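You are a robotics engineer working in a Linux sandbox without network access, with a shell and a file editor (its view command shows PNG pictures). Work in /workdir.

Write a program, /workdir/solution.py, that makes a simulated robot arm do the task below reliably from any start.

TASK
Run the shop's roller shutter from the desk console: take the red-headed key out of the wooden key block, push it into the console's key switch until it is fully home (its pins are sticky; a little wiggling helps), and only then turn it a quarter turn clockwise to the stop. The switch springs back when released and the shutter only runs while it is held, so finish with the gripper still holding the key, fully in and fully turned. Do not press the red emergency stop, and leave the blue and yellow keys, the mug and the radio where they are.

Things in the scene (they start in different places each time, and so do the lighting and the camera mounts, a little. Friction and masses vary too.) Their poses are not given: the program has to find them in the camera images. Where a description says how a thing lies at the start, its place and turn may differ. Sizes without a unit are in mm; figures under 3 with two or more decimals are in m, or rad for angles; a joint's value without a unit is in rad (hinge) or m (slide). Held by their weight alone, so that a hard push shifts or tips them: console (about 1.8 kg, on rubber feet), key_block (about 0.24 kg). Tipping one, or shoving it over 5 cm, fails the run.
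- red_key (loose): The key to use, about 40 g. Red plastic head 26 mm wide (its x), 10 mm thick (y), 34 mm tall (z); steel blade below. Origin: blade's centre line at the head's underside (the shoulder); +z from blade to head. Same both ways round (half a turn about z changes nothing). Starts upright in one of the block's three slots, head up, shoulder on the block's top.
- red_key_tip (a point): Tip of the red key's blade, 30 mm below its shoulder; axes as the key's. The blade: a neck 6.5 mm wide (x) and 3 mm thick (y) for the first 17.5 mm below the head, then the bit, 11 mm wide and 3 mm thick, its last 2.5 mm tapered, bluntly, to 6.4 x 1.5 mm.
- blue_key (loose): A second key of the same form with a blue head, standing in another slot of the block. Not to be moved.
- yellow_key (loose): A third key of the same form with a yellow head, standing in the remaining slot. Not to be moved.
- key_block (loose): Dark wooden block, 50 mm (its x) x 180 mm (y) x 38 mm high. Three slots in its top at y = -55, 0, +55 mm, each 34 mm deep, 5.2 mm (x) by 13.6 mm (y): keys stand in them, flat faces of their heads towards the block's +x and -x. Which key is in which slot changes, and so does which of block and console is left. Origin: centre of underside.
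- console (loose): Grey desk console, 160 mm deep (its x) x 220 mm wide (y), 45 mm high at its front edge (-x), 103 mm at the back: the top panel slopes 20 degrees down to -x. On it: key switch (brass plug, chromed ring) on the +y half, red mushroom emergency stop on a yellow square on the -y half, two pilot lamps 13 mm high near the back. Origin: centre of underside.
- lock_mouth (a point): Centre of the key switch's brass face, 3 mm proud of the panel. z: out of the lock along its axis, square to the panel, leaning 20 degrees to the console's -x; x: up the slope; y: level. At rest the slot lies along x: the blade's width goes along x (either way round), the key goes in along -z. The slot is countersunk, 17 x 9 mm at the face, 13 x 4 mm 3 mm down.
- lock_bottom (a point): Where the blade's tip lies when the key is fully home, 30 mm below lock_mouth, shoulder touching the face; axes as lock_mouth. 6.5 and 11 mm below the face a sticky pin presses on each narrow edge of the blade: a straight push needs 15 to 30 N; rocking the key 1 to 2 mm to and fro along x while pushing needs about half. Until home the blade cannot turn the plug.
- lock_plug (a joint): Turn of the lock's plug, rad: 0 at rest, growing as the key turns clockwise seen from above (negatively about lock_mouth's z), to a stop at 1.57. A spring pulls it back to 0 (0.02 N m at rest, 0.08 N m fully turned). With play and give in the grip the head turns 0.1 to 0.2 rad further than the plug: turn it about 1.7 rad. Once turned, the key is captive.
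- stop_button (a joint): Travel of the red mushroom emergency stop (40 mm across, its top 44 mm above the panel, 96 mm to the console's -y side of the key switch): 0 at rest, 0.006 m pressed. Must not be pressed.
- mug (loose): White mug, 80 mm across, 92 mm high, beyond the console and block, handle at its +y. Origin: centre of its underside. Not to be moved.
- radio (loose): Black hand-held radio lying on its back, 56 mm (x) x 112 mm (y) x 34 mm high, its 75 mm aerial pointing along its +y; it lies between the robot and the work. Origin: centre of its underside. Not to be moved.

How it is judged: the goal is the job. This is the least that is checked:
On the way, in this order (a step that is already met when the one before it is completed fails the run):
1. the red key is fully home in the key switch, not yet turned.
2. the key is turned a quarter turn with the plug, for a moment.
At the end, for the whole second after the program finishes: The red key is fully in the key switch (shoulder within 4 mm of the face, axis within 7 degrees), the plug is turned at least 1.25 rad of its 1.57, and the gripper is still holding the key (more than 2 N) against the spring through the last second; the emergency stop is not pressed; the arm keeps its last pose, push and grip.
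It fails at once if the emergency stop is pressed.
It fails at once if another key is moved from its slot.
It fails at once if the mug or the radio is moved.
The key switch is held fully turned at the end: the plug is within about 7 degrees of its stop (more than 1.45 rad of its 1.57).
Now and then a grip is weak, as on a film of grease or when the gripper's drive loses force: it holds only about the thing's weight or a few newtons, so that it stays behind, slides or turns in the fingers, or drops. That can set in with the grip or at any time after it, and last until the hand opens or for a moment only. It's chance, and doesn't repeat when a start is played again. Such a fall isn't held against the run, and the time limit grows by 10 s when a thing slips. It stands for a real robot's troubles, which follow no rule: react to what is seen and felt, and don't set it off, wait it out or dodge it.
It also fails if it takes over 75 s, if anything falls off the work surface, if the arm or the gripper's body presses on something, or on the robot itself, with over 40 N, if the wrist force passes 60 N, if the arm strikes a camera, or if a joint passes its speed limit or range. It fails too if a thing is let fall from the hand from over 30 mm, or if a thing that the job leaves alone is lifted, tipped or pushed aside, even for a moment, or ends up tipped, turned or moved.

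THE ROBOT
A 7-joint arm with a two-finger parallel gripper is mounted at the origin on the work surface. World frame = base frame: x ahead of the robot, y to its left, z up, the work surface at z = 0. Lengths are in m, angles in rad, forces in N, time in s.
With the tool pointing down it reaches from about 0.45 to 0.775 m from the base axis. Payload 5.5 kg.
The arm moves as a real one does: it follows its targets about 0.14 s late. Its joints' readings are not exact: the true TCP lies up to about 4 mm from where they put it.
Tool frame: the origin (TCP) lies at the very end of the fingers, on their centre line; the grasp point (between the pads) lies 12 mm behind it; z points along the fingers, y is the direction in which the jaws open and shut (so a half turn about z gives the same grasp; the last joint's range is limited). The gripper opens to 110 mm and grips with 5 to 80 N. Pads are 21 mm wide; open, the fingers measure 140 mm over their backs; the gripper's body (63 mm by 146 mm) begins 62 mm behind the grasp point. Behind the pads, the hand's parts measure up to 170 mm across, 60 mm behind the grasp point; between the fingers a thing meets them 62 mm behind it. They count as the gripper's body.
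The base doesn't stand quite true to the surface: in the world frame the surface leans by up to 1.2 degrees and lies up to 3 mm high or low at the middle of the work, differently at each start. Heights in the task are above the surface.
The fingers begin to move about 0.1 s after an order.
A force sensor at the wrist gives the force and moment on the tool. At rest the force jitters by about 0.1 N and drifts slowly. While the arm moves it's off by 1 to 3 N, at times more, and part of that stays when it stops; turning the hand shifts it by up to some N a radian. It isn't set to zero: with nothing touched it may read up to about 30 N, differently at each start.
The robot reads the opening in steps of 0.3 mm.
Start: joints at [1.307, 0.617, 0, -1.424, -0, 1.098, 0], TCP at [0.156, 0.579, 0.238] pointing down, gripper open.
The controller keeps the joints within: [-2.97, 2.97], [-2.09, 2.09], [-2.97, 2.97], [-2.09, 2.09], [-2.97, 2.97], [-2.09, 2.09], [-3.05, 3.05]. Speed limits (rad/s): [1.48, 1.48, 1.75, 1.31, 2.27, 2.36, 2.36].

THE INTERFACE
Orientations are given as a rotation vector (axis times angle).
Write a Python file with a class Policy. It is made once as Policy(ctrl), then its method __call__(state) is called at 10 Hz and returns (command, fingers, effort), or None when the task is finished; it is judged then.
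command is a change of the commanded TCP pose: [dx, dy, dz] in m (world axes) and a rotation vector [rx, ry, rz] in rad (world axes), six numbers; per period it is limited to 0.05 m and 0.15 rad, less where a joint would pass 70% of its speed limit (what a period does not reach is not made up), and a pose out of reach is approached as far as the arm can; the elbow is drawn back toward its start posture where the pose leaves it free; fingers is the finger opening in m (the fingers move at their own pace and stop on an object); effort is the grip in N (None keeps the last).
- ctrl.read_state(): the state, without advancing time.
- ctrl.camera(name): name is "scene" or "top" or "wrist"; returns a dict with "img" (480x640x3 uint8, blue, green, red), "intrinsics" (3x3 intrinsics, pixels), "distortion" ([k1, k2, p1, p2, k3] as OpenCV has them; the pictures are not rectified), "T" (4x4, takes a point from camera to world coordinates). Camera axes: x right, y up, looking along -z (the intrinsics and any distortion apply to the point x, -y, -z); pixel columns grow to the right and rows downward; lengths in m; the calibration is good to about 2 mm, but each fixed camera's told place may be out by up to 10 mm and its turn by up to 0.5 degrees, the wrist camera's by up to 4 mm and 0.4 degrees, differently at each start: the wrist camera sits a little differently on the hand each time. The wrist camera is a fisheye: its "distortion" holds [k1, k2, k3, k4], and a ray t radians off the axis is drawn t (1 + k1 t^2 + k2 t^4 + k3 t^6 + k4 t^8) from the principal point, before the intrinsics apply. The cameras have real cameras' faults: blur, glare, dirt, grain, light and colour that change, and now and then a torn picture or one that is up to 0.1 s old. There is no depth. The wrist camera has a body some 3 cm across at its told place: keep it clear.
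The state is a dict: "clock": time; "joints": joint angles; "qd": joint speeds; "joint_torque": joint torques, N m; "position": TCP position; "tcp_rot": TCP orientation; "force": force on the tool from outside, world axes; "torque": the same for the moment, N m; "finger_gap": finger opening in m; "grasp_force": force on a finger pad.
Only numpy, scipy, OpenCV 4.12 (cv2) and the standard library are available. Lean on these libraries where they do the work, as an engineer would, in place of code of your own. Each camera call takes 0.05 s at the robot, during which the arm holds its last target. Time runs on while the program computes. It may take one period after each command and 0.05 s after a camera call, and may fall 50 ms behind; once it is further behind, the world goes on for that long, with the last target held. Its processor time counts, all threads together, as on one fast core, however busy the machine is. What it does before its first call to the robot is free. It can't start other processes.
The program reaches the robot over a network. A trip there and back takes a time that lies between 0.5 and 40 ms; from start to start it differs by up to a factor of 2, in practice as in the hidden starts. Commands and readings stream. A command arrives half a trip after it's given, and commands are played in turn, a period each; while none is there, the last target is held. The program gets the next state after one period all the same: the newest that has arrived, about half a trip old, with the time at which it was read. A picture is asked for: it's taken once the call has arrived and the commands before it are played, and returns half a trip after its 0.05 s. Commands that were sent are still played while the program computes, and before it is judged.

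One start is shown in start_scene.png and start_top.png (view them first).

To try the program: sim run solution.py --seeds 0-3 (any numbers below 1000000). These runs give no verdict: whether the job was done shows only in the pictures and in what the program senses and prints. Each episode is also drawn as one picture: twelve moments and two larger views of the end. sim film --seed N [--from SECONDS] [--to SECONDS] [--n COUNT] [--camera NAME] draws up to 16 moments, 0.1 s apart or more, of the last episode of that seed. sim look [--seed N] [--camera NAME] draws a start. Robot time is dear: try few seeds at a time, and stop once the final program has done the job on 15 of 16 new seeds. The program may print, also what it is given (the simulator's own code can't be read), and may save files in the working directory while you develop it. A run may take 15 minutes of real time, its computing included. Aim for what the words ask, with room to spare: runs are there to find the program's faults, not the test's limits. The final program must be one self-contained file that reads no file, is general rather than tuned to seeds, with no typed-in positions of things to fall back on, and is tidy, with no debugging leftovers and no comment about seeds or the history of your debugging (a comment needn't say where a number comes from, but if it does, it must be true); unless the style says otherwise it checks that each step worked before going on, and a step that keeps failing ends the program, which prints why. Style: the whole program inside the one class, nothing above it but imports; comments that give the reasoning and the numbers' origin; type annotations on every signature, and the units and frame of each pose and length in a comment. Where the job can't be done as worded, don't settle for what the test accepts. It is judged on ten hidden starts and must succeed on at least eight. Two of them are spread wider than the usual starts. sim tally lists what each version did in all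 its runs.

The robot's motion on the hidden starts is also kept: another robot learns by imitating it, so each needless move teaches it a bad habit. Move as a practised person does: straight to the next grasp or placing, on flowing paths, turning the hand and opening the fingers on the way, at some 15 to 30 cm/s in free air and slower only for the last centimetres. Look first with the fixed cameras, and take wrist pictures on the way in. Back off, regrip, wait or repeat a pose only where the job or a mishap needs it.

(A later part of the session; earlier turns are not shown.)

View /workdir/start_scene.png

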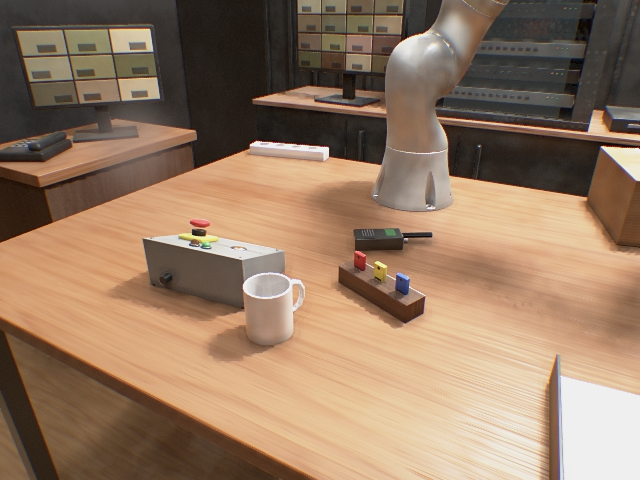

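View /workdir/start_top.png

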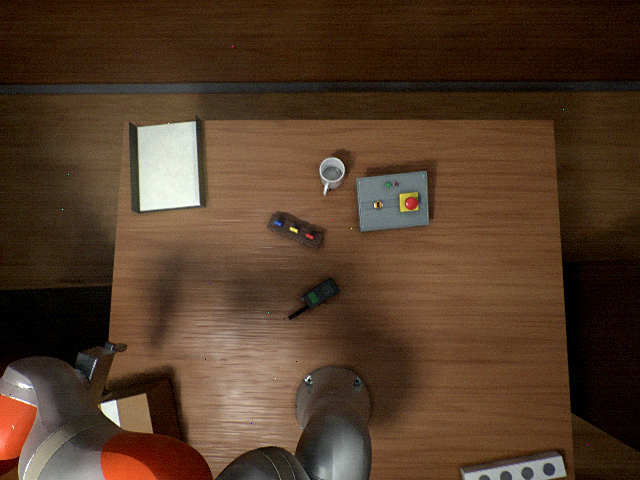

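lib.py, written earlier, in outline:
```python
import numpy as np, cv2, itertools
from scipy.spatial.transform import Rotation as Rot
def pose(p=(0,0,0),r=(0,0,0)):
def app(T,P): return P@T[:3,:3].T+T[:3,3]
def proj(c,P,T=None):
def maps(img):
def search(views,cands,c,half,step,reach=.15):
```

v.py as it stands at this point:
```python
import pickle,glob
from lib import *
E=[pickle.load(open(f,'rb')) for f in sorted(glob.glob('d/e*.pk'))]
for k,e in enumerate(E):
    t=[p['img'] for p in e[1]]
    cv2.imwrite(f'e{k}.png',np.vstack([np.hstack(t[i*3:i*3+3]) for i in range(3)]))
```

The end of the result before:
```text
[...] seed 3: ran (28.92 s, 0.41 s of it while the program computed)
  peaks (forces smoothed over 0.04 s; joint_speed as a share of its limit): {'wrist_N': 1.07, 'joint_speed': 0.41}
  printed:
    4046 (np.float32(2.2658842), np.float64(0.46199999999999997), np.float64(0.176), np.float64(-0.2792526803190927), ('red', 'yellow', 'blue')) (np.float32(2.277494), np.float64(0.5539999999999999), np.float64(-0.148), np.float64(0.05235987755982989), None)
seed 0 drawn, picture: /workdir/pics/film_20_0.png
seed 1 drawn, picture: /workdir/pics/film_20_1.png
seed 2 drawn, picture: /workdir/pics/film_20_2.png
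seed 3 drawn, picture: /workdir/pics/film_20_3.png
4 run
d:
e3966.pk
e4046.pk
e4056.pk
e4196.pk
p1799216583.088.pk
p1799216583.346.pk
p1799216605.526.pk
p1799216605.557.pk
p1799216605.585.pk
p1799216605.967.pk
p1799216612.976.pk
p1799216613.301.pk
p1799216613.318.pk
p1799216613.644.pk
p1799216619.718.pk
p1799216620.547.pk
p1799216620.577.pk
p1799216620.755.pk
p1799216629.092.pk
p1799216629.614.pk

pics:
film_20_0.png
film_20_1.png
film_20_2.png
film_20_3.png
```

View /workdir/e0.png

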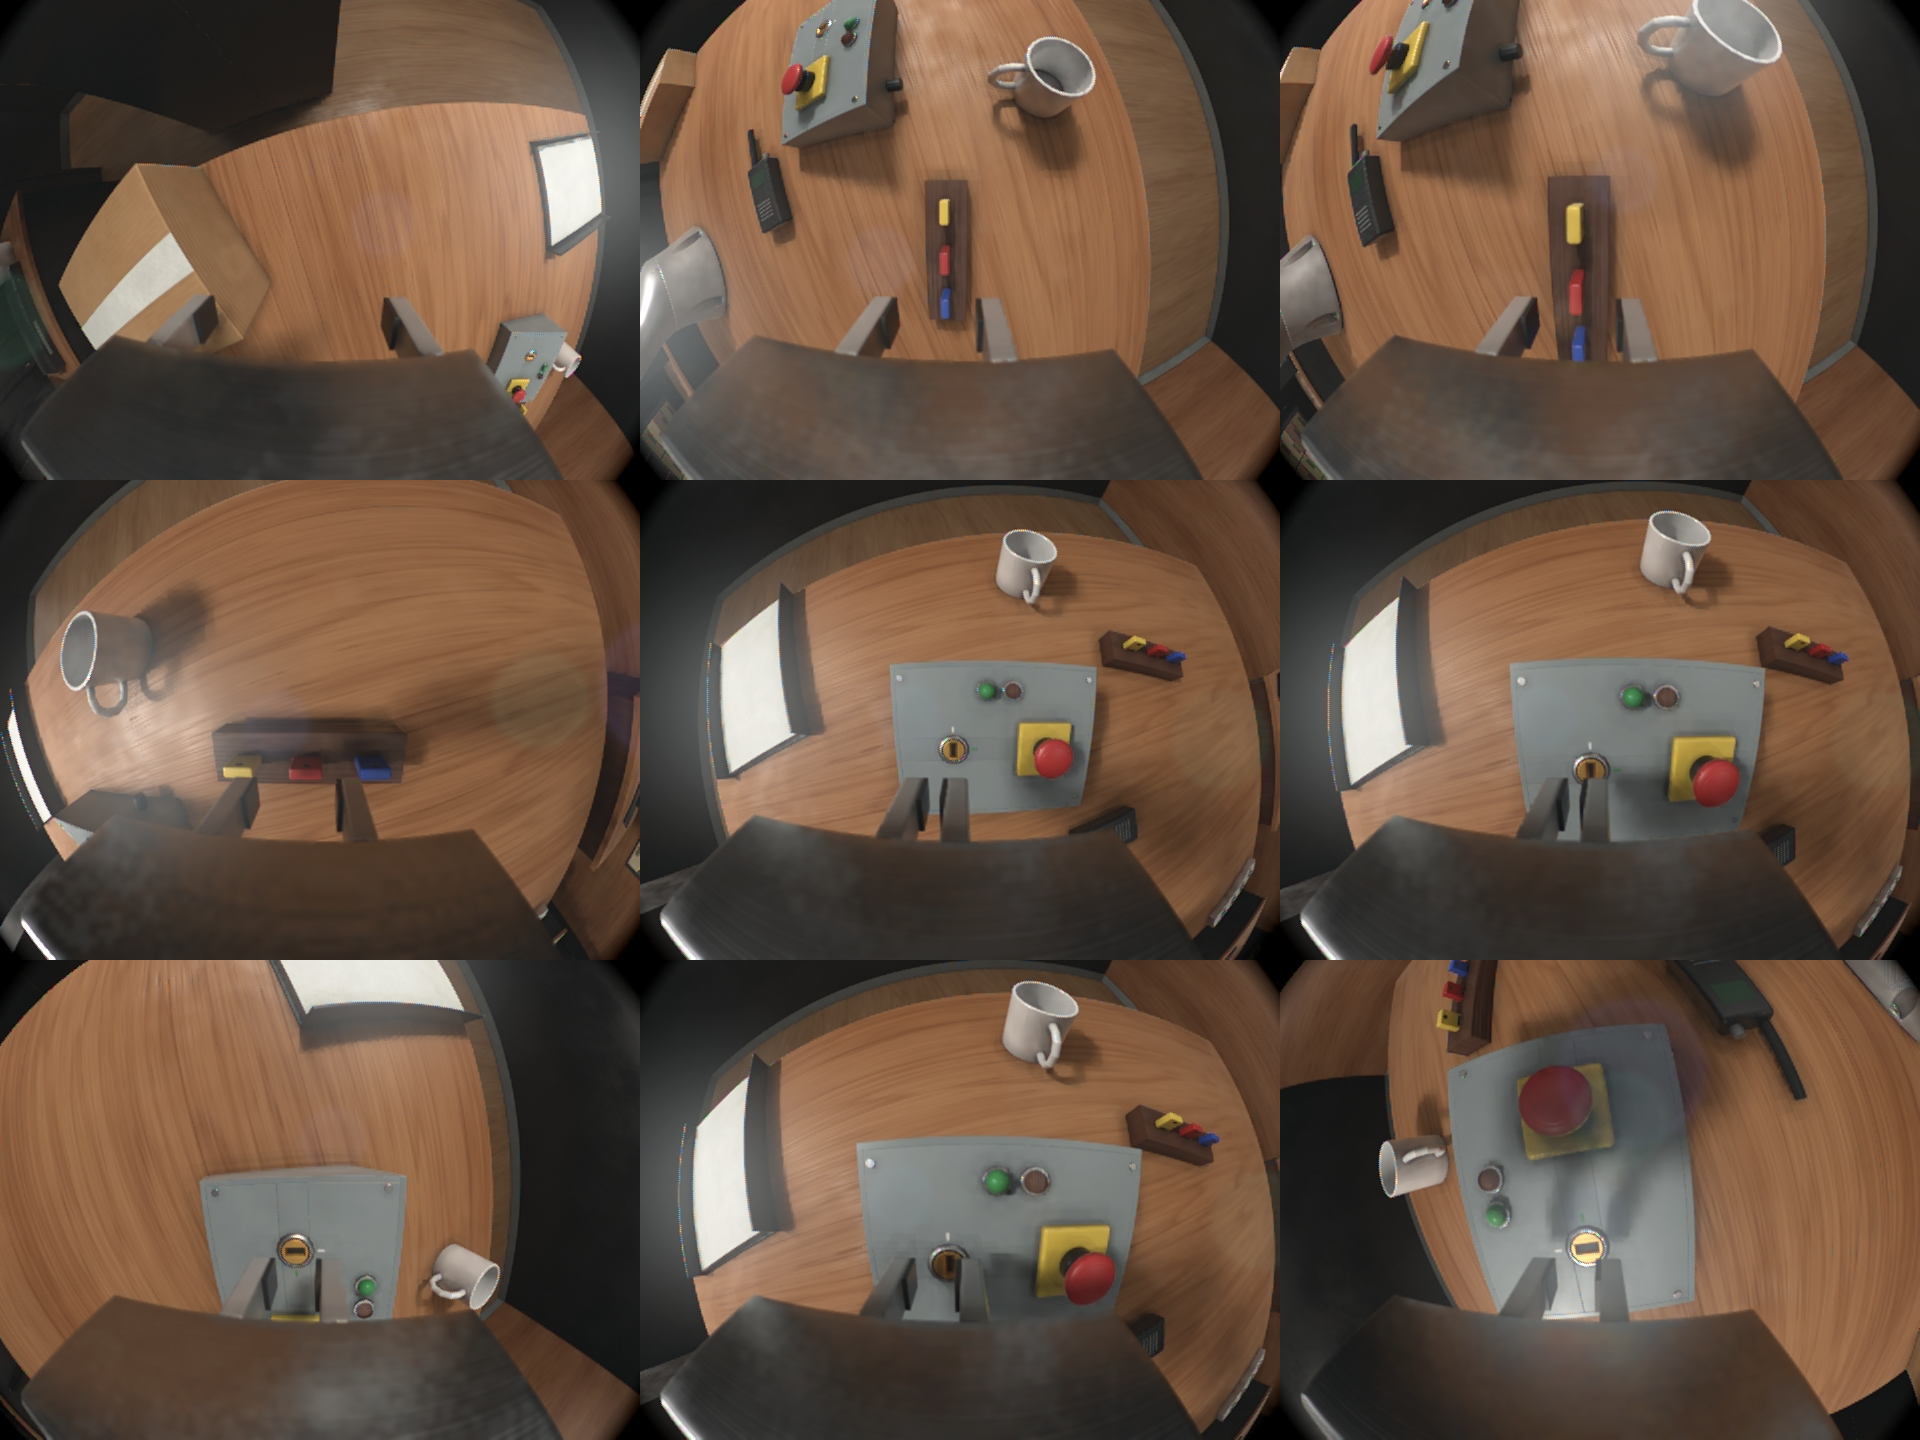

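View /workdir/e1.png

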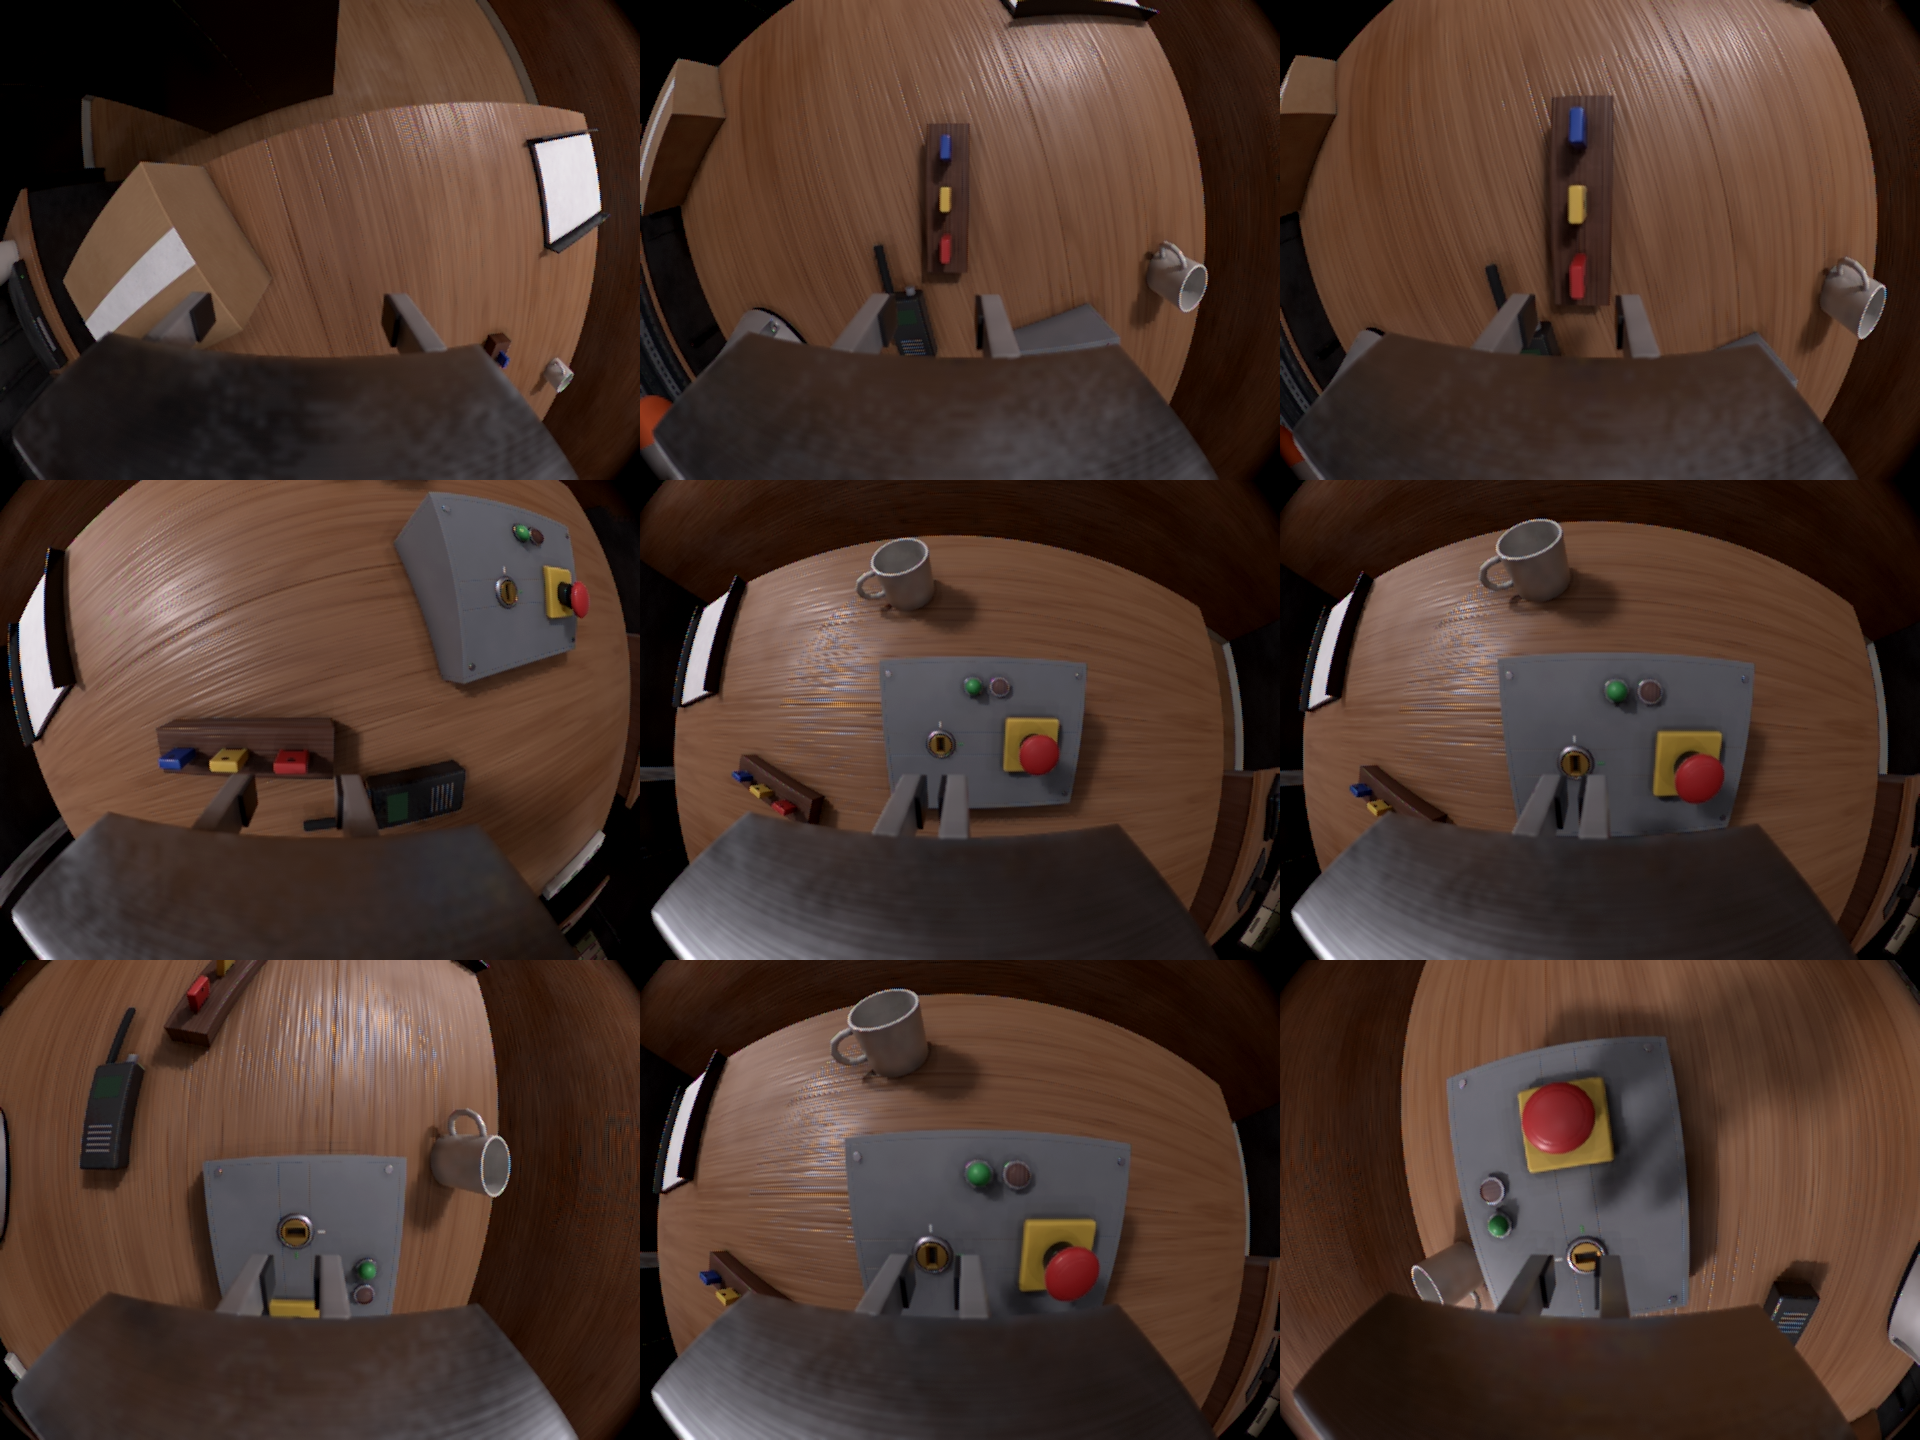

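```bash
cd /workdir; cat > v.py <<'E'
import pickle,glob
from lib import *
np.set_printoptions(precision=4,suppress=True,linewidth=200)
E=[pickle.load(open(f,'rb')) for f in sorted(glob.glob('d/e*.pk'))]
def fk(q):
    T=np.eye(4)
    for a,d,ax in zip(q,(0,.36,0,.42,0,.4,0),((0,0,1),(0,1,0),(0,0,1),(0,-1,0),(0,0,1),(0,1,0),(0,0,1))):
        T=T@pose((0,0,d),np.array(ax)*a)
    return T@pose((0,0,.2835))
for e in E[:2]:
    for p in e[1]:
        s=p['st'];T=pose(s['position'],s['tcp_rot']);X=np.linalg.inv(fk(s['joints']))@T
        i=np.argmin([abs(l[0]['clock']-s['clock']) for l in e[0]]);Tc=e[0][i][1]
        print(p['n'],s['joints'].round(2),X[:3,3],Rot.from_matrix(X[:3,:3]).as_rotvec(),'err',(T-Tc)[:3,3]*1e3,np.round(Rot.from_matrix(T[:3,:3]@Tc[:3,:3].T).magnitude(),4),s['force'].round(1),(s['force']@T[:3,:3]).round(1),s['finger_gap'])
    print(np.linalg.inv(T)@p['T'])
for s,T in E[0][0][:70]: print(round(s['clock'],3),s['position'],T[:3,3],s['force'].round(1),round(s['finger_gap'],4))
# hand views rectified on plane x=const in tool frame
t=[]
for e in E:
  for k in (0,1,4):
    p=e[1][k];s=p['st'];C=np.linalg.inv(pose(s['position'],s['tcp_rot']))@p['T']
    Z,Y=np.meshgrid(np.arange(.01,-.05,-.00025),np.arange(-.08,.08,.00025),indexing='ij')
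    uv=proj(p,np.dstack([Z*0-.0105,Y,Z]),C).astype(np.float32)
    im=cv2.remap(p['img'],uv,None,cv2.INTER_CUBIC);im=cv2.normalize(im,None,0,255,cv2.NORM_MINMAX)
    for y in (-1,1): cv2.circle(im,(int(320+y*s['finger_gap']/2/.00025),40),2,(0,255,0),-1)
    t.append(im)
cv2.imwrite('a.png',np.vstack([np.hstack(t[i*3:i*3+3]) for i in range(4)]))
E
python3 v.py
```

View /workdir/a.png

View /workdir/pics/film_20_0.png

```text
start [ 1.31  0.62 -0.   -1.42 -0.    1.1   0.  ] [0. 0. 0.] [-0.  0. -0.] err [0.0583 0.0055 0.0175] 0.0001 [ -0.5  -4.5 -17.7] [ 4.5 -0.7 17.7] 0.110622
b1 [-0.16  0.76 -0.07 -1.32  0.05  1.07 -1.53] [-0.  0.  0.] [-0. -0. -0.] err [0.0432 0.0142 0.006 ] 0.0001 [ -0.6  -4.5 -17.6] [ 4.5 -0.7 17.6] 0.050058
b2 [-0.18  0.88 -0.03 -1.35  0.03  0.91 -1.51] [-0.  0.  0.] [-0. -0. -0.] err [ 0.0134  0.0159 -0.0128] 0.0001 [ -0.4  -4.8 -17.7] [ 4.8 -1.  17.7] 0.050058
b3 [-0.09  0.87 -0.18 -1.35  0.17  0.93 -0.03] [0. 0. 0.] [-0.  0. -0.] err [0.0576 0.0202 0.0198] 0.0001 [ -0.6  -4.8 -17.9] [-0.7 -4.8 17.9] 0.050058
c1 [ 0.71  0.55 -0.21 -1.78 -0.25  0.59  0.99] [0. 0. 0.] [-0.  0. -0.] err [ 0.0236 -0.0782 -0.015 ] 0.0002 [ -0.8  -4.8 -17.8] [ 5.7 -4.9 16.9] 0.009888
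c2 [ 0.68  0.67 -0.21 -1.75 -0.24  0.49  0.99] [0. 0. 0.] [-0.  0. -0.] err [0.0352 0.0307 0.0087] 0.0001 [ -0.9  -4.6 -17.7] [ 5.8 -4.7 16.7] 0.009888
c3 [ 0.53  0.66 -0.01 -1.75 -0.48  0.53 -0.39] [-0.  0.  0.] [-0. -0. -0.] err [0.0313 0.0018 0.014 ] 0.0001 [ -0.5  -4.8 -17.5] [ 4.8  5.3 16.7] 0.025955999999999996
c4 [ 0.77  0.74 -0.36 -1.74 -0.02  0.45  0.82] [0. 0. 0.] [-0.  0. -0.] err [ 0.0539 -0.0247  0.0298] 0.0002 [ -0.9  -4.9 -17.7] [ 5.6 -4.9 16.8] 0.025955999999999996
c5 [ 0.86  0.77 -0.48 -1.74  0.17  0.45  2.36] [ 0. -0.  0.] [ 0. -0.  0.] err [ 0.0377 -0.0022 -0.0037] 0.0001 [ -1.   -4.4 -17.9] [-5.2 -5.4 16.9] 0.025955999999999996
[[-0.0013 -0.9592 -0.2827 -0.0726]
 [-1.      0.0013  0.     -0.0186]
 [ 0.0003  0.2827 -0.9592 -0.1374]
 [ 0.      0.      0.      1.    ]]
start [ 1.31  0.62 -0.   -1.42 -0.    1.1   0.  ] [0. 0. 0.] [-0.  0. -0.] err [ 0.038  -0.0146 -0.0199] 0.0001 [ 5.8 -0.1  0.3] [-1.4 -5.6 -0.3] 0.110622
b1 [ 0.37  0.42 -0.12 -1.9   0.07  0.82 -1.08] [-0.  0.  0.] [-0. -0. -0.] err [ 0.0196 -0.0002  0.0051] 0.0001 [5.7 0.1 0.2] [-1.7 -5.5 -0.2] 0.050058
b2 [ 0.33  0.59 -0.08 -1.94  0.07  0.61 -1.09] [-0.  0.  0.] [-0. -0. -0.] err [ 0.0639 -0.048   0.0343] 0.0001 [ 5.7 -0.2  0.4] [-1.4 -5.5 -0.4] 0.050058
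b3 [ 0.52  0.59 -0.31 -1.94  0.28  0.65  0.31] [0. 0. 0.] [-0.  0. -0.] err [ 0.0246 -0.035   0.0194] 0.0001 [ 5.8 -0.5  0. ] [-5.7  1.1 -0. ] 0.050058
c1 [-0.2   0.4  -0.06 -2.01  0.32  0.41 -0.58] [0. 0. 0.] [-0.  0.  0.] err [0.0107 0.0225 0.003 ] 0.0001 [ 5.6 -0.3  0.2] [-5.3 -0.6  1.7] 0.009888
c2 [-0.24  0.54  0.01 -1.98  0.33  0.3  -0.59] [0. 0. 0.] [-0.  0.  0.] err [ 0.0313 -0.0069  0.002 ] 0.0001 [ 5.7 -0.5  0.4] [-5.4 -0.8  1.5] 0.009888
c3 [-0.51  0.56  0.34 -1.98 -0.25  0.29 -1.65] [-0.  0.  0.] [ 0. -0.  0.] err [ 0.0612 -0.0677  0.0465] 0.0002 [ 5.8 -0.1  0.3] [ 0.4 -5.6  1.7] 0.025955999999999996
c4 [-0.26  0.6   0.03 -1.96  0.33  0.26 -0.59] [0. 0. 0.] [-0.  0.  0.] err [-0.006   0.001  -0.0171] 0.0001 [ 5.9 -0.3  0.3] [-5.6 -0.6  1.8] 0.025955999999999996
c5 [-0.07  0.61 -0.21 -1.96  0.74  0.31  0.76] [ 0. -0.  0.] [-0.  0.  0.] err [ 0.0006  0.0139 -0.0154] 0.0001 [ 5.6 -0.5  0.3] [-0.1  5.4  1.6] 0.025955999999999996
[[-0.0014 -0.9592 -0.2827 -0.0726]
 [-1.      0.0014  0.     -0.0186]
 [ 0.0004  0.2827 -0.9592 -0.1374]
 [ 0.      0.      0.      1.    ]]
0.0 [0.1564 0.5793 0.2375] [0.1564 0.5793 0.2375] [ -0.5  -4.6 -17.8] 0.1106
0.892 [0.1565 0.5792 0.2375] [0.1567 0.5788 0.2375] [ -0.4  -4.5 -17.6] 0.1106
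0.992 [0.1567 0.579  0.2375] [0.1577 0.5773 0.2374] [ -0.5  -4.2 -17.6] 0.0936
1.092 [0.1574 0.5779 0.2374] [0.1593 0.5749 0.2372] [ -0.6  -4.5 -17.4] 0.059
1.192 [0.1585 0.576  0.2372] [0.1615 0.5715 0.237 ] [ -1.2  -4.8 -17.4] 0.051
1.292 [0.1605 0.5731 0.2371] [0.1644 0.5672 0.2367] [ -0.4  -4.9 -17.6] 0.0501
1.392 [0.163  0.5694 0.2368] [0.1679 0.562  0.2363] [ -0.5  -4.7 -18.4] 0.0501
1.492 [0.1662 0.5646 0.2365] [0.172  0.5558 0.2359] [ -0.1  -4.5 -18.3] 0.0501
1.592 [0.17   0.5589 0.236 ] [0.1767 0.5487 0.2354] [ -0.6  -3.3 -17.7] 0.0501
1.692 [0.1744 0.5523 0.2356] [0.182  0.5407 0.2348] [ -0.5  -4.6 -18.3] 0.0501
1.792 [0.1793 0.5449 0.2351] [0.1879 0.5319 0.2342] [ -0.9  -4.3 -18.2] 0.0501
1.892 [0.1849 0.5365 0.2345] [0.1943 0.5222 0.2335] [ -0.8  -4.4 -16.8] 0.0501
1.992 [0.1911 0.5273 0.2339] [0.2013 0.5117 0.2328] [ -1.7  -3.8 -18.4] 0.0501
2.092 [0.1978 0.5172 0.2332] [0.2087 0.5005 0.232 ] [ -0.2  -4.2 -17.9] 0.0501
2.192 [0.205  0.5064 0.2324] [0.2167 0.4884 0.2311] [ -0.8  -3.4 -17.7] 0.0501
2.292 [0.2127 0.4948 0.2316] [0.2252 0.4757 0.2303] [  0.2  -4.1 -18.5] 0.0501
2.392 [0.2209 0.4824 0.2307] [0.2341 0.4623 0.2293] [ -1.7  -4.  -17.7] 0.0501
2.492 [0.2296 0.4693 0.2298] [0.2434 0.4482 0.2283] [ -1.1  -4.4 -17.7] 0.0501
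2.592 [0.2388 0.4556 0.2289] [0.2532 0.4335 0.2273] [ -0.5  -3.9 -17.4] 0.0501
2.692 [0.2483 0.4413 0.2279] [0.2633 0.4182 0.2262] [ -1.3  -4.6 -18.4] 0.0501
2.792 [0.2583 0.4263 0.2268] [0.2738 0.4025 0.2251] [ -0.7  -4.4 -19.8] 0.0501
2.892 [0.2685 0.4109 0.2257] [0.2846 0.3862 0.224 ] [ -1.9  -3.7 -18.2] 0.0501
2.992 [0.2792 0.3949 0.2246] [0.2957 0.3695 0.2228] [ -0.2  -5.  -17.4] 0.0501
3.092 [0.2901 0.3784 0.2234] [0.3071 0.3524 0.2216] [ -0.5  -3.8 -17.7] 0.0501
3.192 [0.3014 0.3615 0.2223] [0.3187 0.3349 0.2204] [ -1.   -4.8 -17.7] 0.0501
3.292 [0.3128 0.3443 0.221 ] [0.3304 0.3172 0.2192] [ -0.2  -5.4 -18.5] 0.0501
3.392 [0.3245 0.3267 0.2198] [0.3424 0.2992 0.2179] [ -0.9  -4.7 -16.9] 0.0501
3.492 [0.3364 0.3089 0.2186] [0.3545 0.281  0.2166] [ -1.3  -4.2 -17.6] 0.0501
3.592 [0.3484 0.2908 0.2173] [0.3667 0.2626 0.2153] [ -0.5  -4.7 -17.4] 0.0501
3.692 [0.3606 0.2726 0.2161] [0.3789 0.2441 0.214 ] [ -0.9  -5.4 -16.9] 0.0501
3.792 [0.3727 0.2542 0.2147] [0.3912 0.2256 0.2128] [ -1.3  -4.2 -17.5] 0.0501
3.892 [0.385  0.2357 0.2134] [0.4035 0.2071 0.2115] [ -0.7  -3.9 -17.1] 0.0501
3.992 [0.3973 0.2172 0.2121] [0.4157 0.1887 0.2102] [  0.2  -3.4 -17.9] 0.0501
4.092 [0.4095 0.1988 0.2109] [0.4279 0.1703 0.2089] [  0.3  -5.4 -18.5] 0.0501
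4.192 [0.4217 0.1804 0.2096] [0.44   0.1521 0.2076] [ -0.9  -3.9 -17.1] 0.0501
4.292 [0.4339 0.1621 0.2083] [0.452  0.1341 0.2063] [ -0.  -4. -18.] 0.0501
4.392 [0.4459 0.144  0.207 ] [0.4638 0.1164 0.2051] [ -2.1  -5.1 -18.2] 0.0501
4.492 [0.4577 0.1261 0.2058] [0.4753 0.0989 0.2039] [ -2.   -3.6 -16.8] 0.0501
4.592 [0.4694 0.1085 0.2046] [0.4867 0.0818 0.2027] [ -0.3  -4.6 -17.6] 0.0501
4.692 [0.4809 0.0912 0.2034] [0.4978 0.0651 0.2015] [ -0.5  -5.1 -16.4] 0.0501
4.792 [0.4921 0.0743 0.2022] [0.5086 0.0488 0.2004] [  0.4  -3.7 -18.1] 0.0501
4.892 [0.503  0.0578 0.2011] [0.5191 0.033  0.1993] [ -0.3  -5.6 -17.5] 0.0501
4.992 [0.5137 0.0417 0.1999] [0.5292 0.0178 0.1982] [ -1.2  -5.4 -19.7] 0.0501
5.092 [0.524  0.0261 0.1988] [0.539  0.0031 0.1972] [ -0.1  -5.4 -19.4] 0.0501
5.192 [0.5339 0.0112 0.1978] [ 0.5483 -0.011   0.1962] [  0.1  -4.9 -19.1] 0.0501
5.292 [ 0.5435 -0.0032  0.1967] [ 0.5572 -0.0244  0.1952] [ -0.7  -4.2 -18.7] 0.0501
5.392 [ 0.5526 -0.017   0.1958] [ 0.5657 -0.0372  0.1944] [ -0.9  -3.2 -18.4] 0.0501
5.492 [ 0.5613 -0.0301  0.1949] [ 0.5737 -0.0492  0.1935] [ -1.1  -4.4 -18. ] 0.0501
5.592 [ 0.5695 -0.0425  0.194 ] [ 0.5812 -0.0605  0.1927] [ -1.3  -3.4 -17.3] 0.0501
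5.692 [ 0.5772 -0.0542  0.1932] [ 0.5881 -0.0709  0.192 ] [  0.3  -4.6 -18.3] 0.0501
5.792 [ 0.5845 -0.0652  0.1924] [ 0.5945 -0.0806  0.1913] [ -0.1  -4.3 -18.2] 0.0501
5.892 [ 0.5911 -0.0752  0.1917] [ 0.6004 -0.0895  0.1907] [  0.2  -6.  -17.6] 0.0501
5.992 [ 0.5973 -0.0845  0.1911] [ 0.6057 -0.0974  0.1901] [ -0.3  -4.6 -18.2] 0.0501
6.092 [ 0.6029 -0.093   0.1905] [ 0.6104 -0.1045  0.1896] [ -1.2  -5.2 -17.6] 0.0501
6.192 [ 0.6079 -0.1005  0.1899] [ 0.6145 -0.1107  0.1892] [ -0.6  -4.7 -17.8] 0.0501
6.292 [ 0.6123 -0.1072  0.1894] [ 0.618  -0.116   0.1888] [ -0.1  -5.  -17.9] 0.0501
6.392 [ 0.6161 -0.113   0.189 ] [ 0.6209 -0.1203  0.1885] [ -0.6  -4.6 -18.7] 0.0501
6.492 [ 0.6193 -0.1178  0.1887] [ 0.6231 -0.1236  0.1883] [ -0.1  -4.8 -17.4] 0.0501
6.592 [ 0.6219 -0.1217  0.1884] [ 0.6247 -0.1261  0.1881] [ -0.3  -5.1 -18. ] 0.0501
6.692 [ 0.6238 -0.1246  0.1882] [ 0.6257 -0.1275  0.188 ] [ -0.3  -4.8 -18.4] 0.0501
6.792 [ 0.6251 -0.1266  0.1881] [ 0.626 -0.128  0.188] [  0.1  -4.5 -17.9] 0.0501
6.892 [ 0.6258 -0.1276  0.1881] [ 0.626 -0.128  0.188] [ -0.1  -4.7 -17.4] 0.0501
6.992 [ 0.626  -0.1279  0.188 ] [ 0.626 -0.128  0.188] [ -0.5  -4.7 -17.6] 0.0501
7.092 [ 0.626 -0.128  0.188] [ 0.626 -0.128  0.188] [ -0.5  -4.6 -17.8] 0.0501
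7.192 [ 0.626 -0.128  0.188] [ 0.626 -0.128  0.188] [ -0.4  -4.6 -17.7] 0.0501
7.292 [ 0.626 -0.128  0.188] [ 0.626 -0.128  0.188] [ -0.6  -4.6 -17.7] 0.0501
7.392 [ 0.626  -0.1279  0.188 ] [ 0.626 -0.128  0.188] [ -0.7  -4.5 -17.6] 0.0501
7.567 [ 0.6261 -0.128   0.1879] [ 0.626  -0.128   0.1853] [ -0.5  -4.5 -17. ] 0.0501
7.667 [ 0.6261 -0.128   0.1863] [ 0.626  -0.128   0.1775] [ -0.2  -4.5 -16.4] 0.0501
7.767 [ 0.6262 -0.128   0.1809] [ 0.626  -0.128   0.1655] [ -1.4  -4.3 -16.7] 0.0501
```

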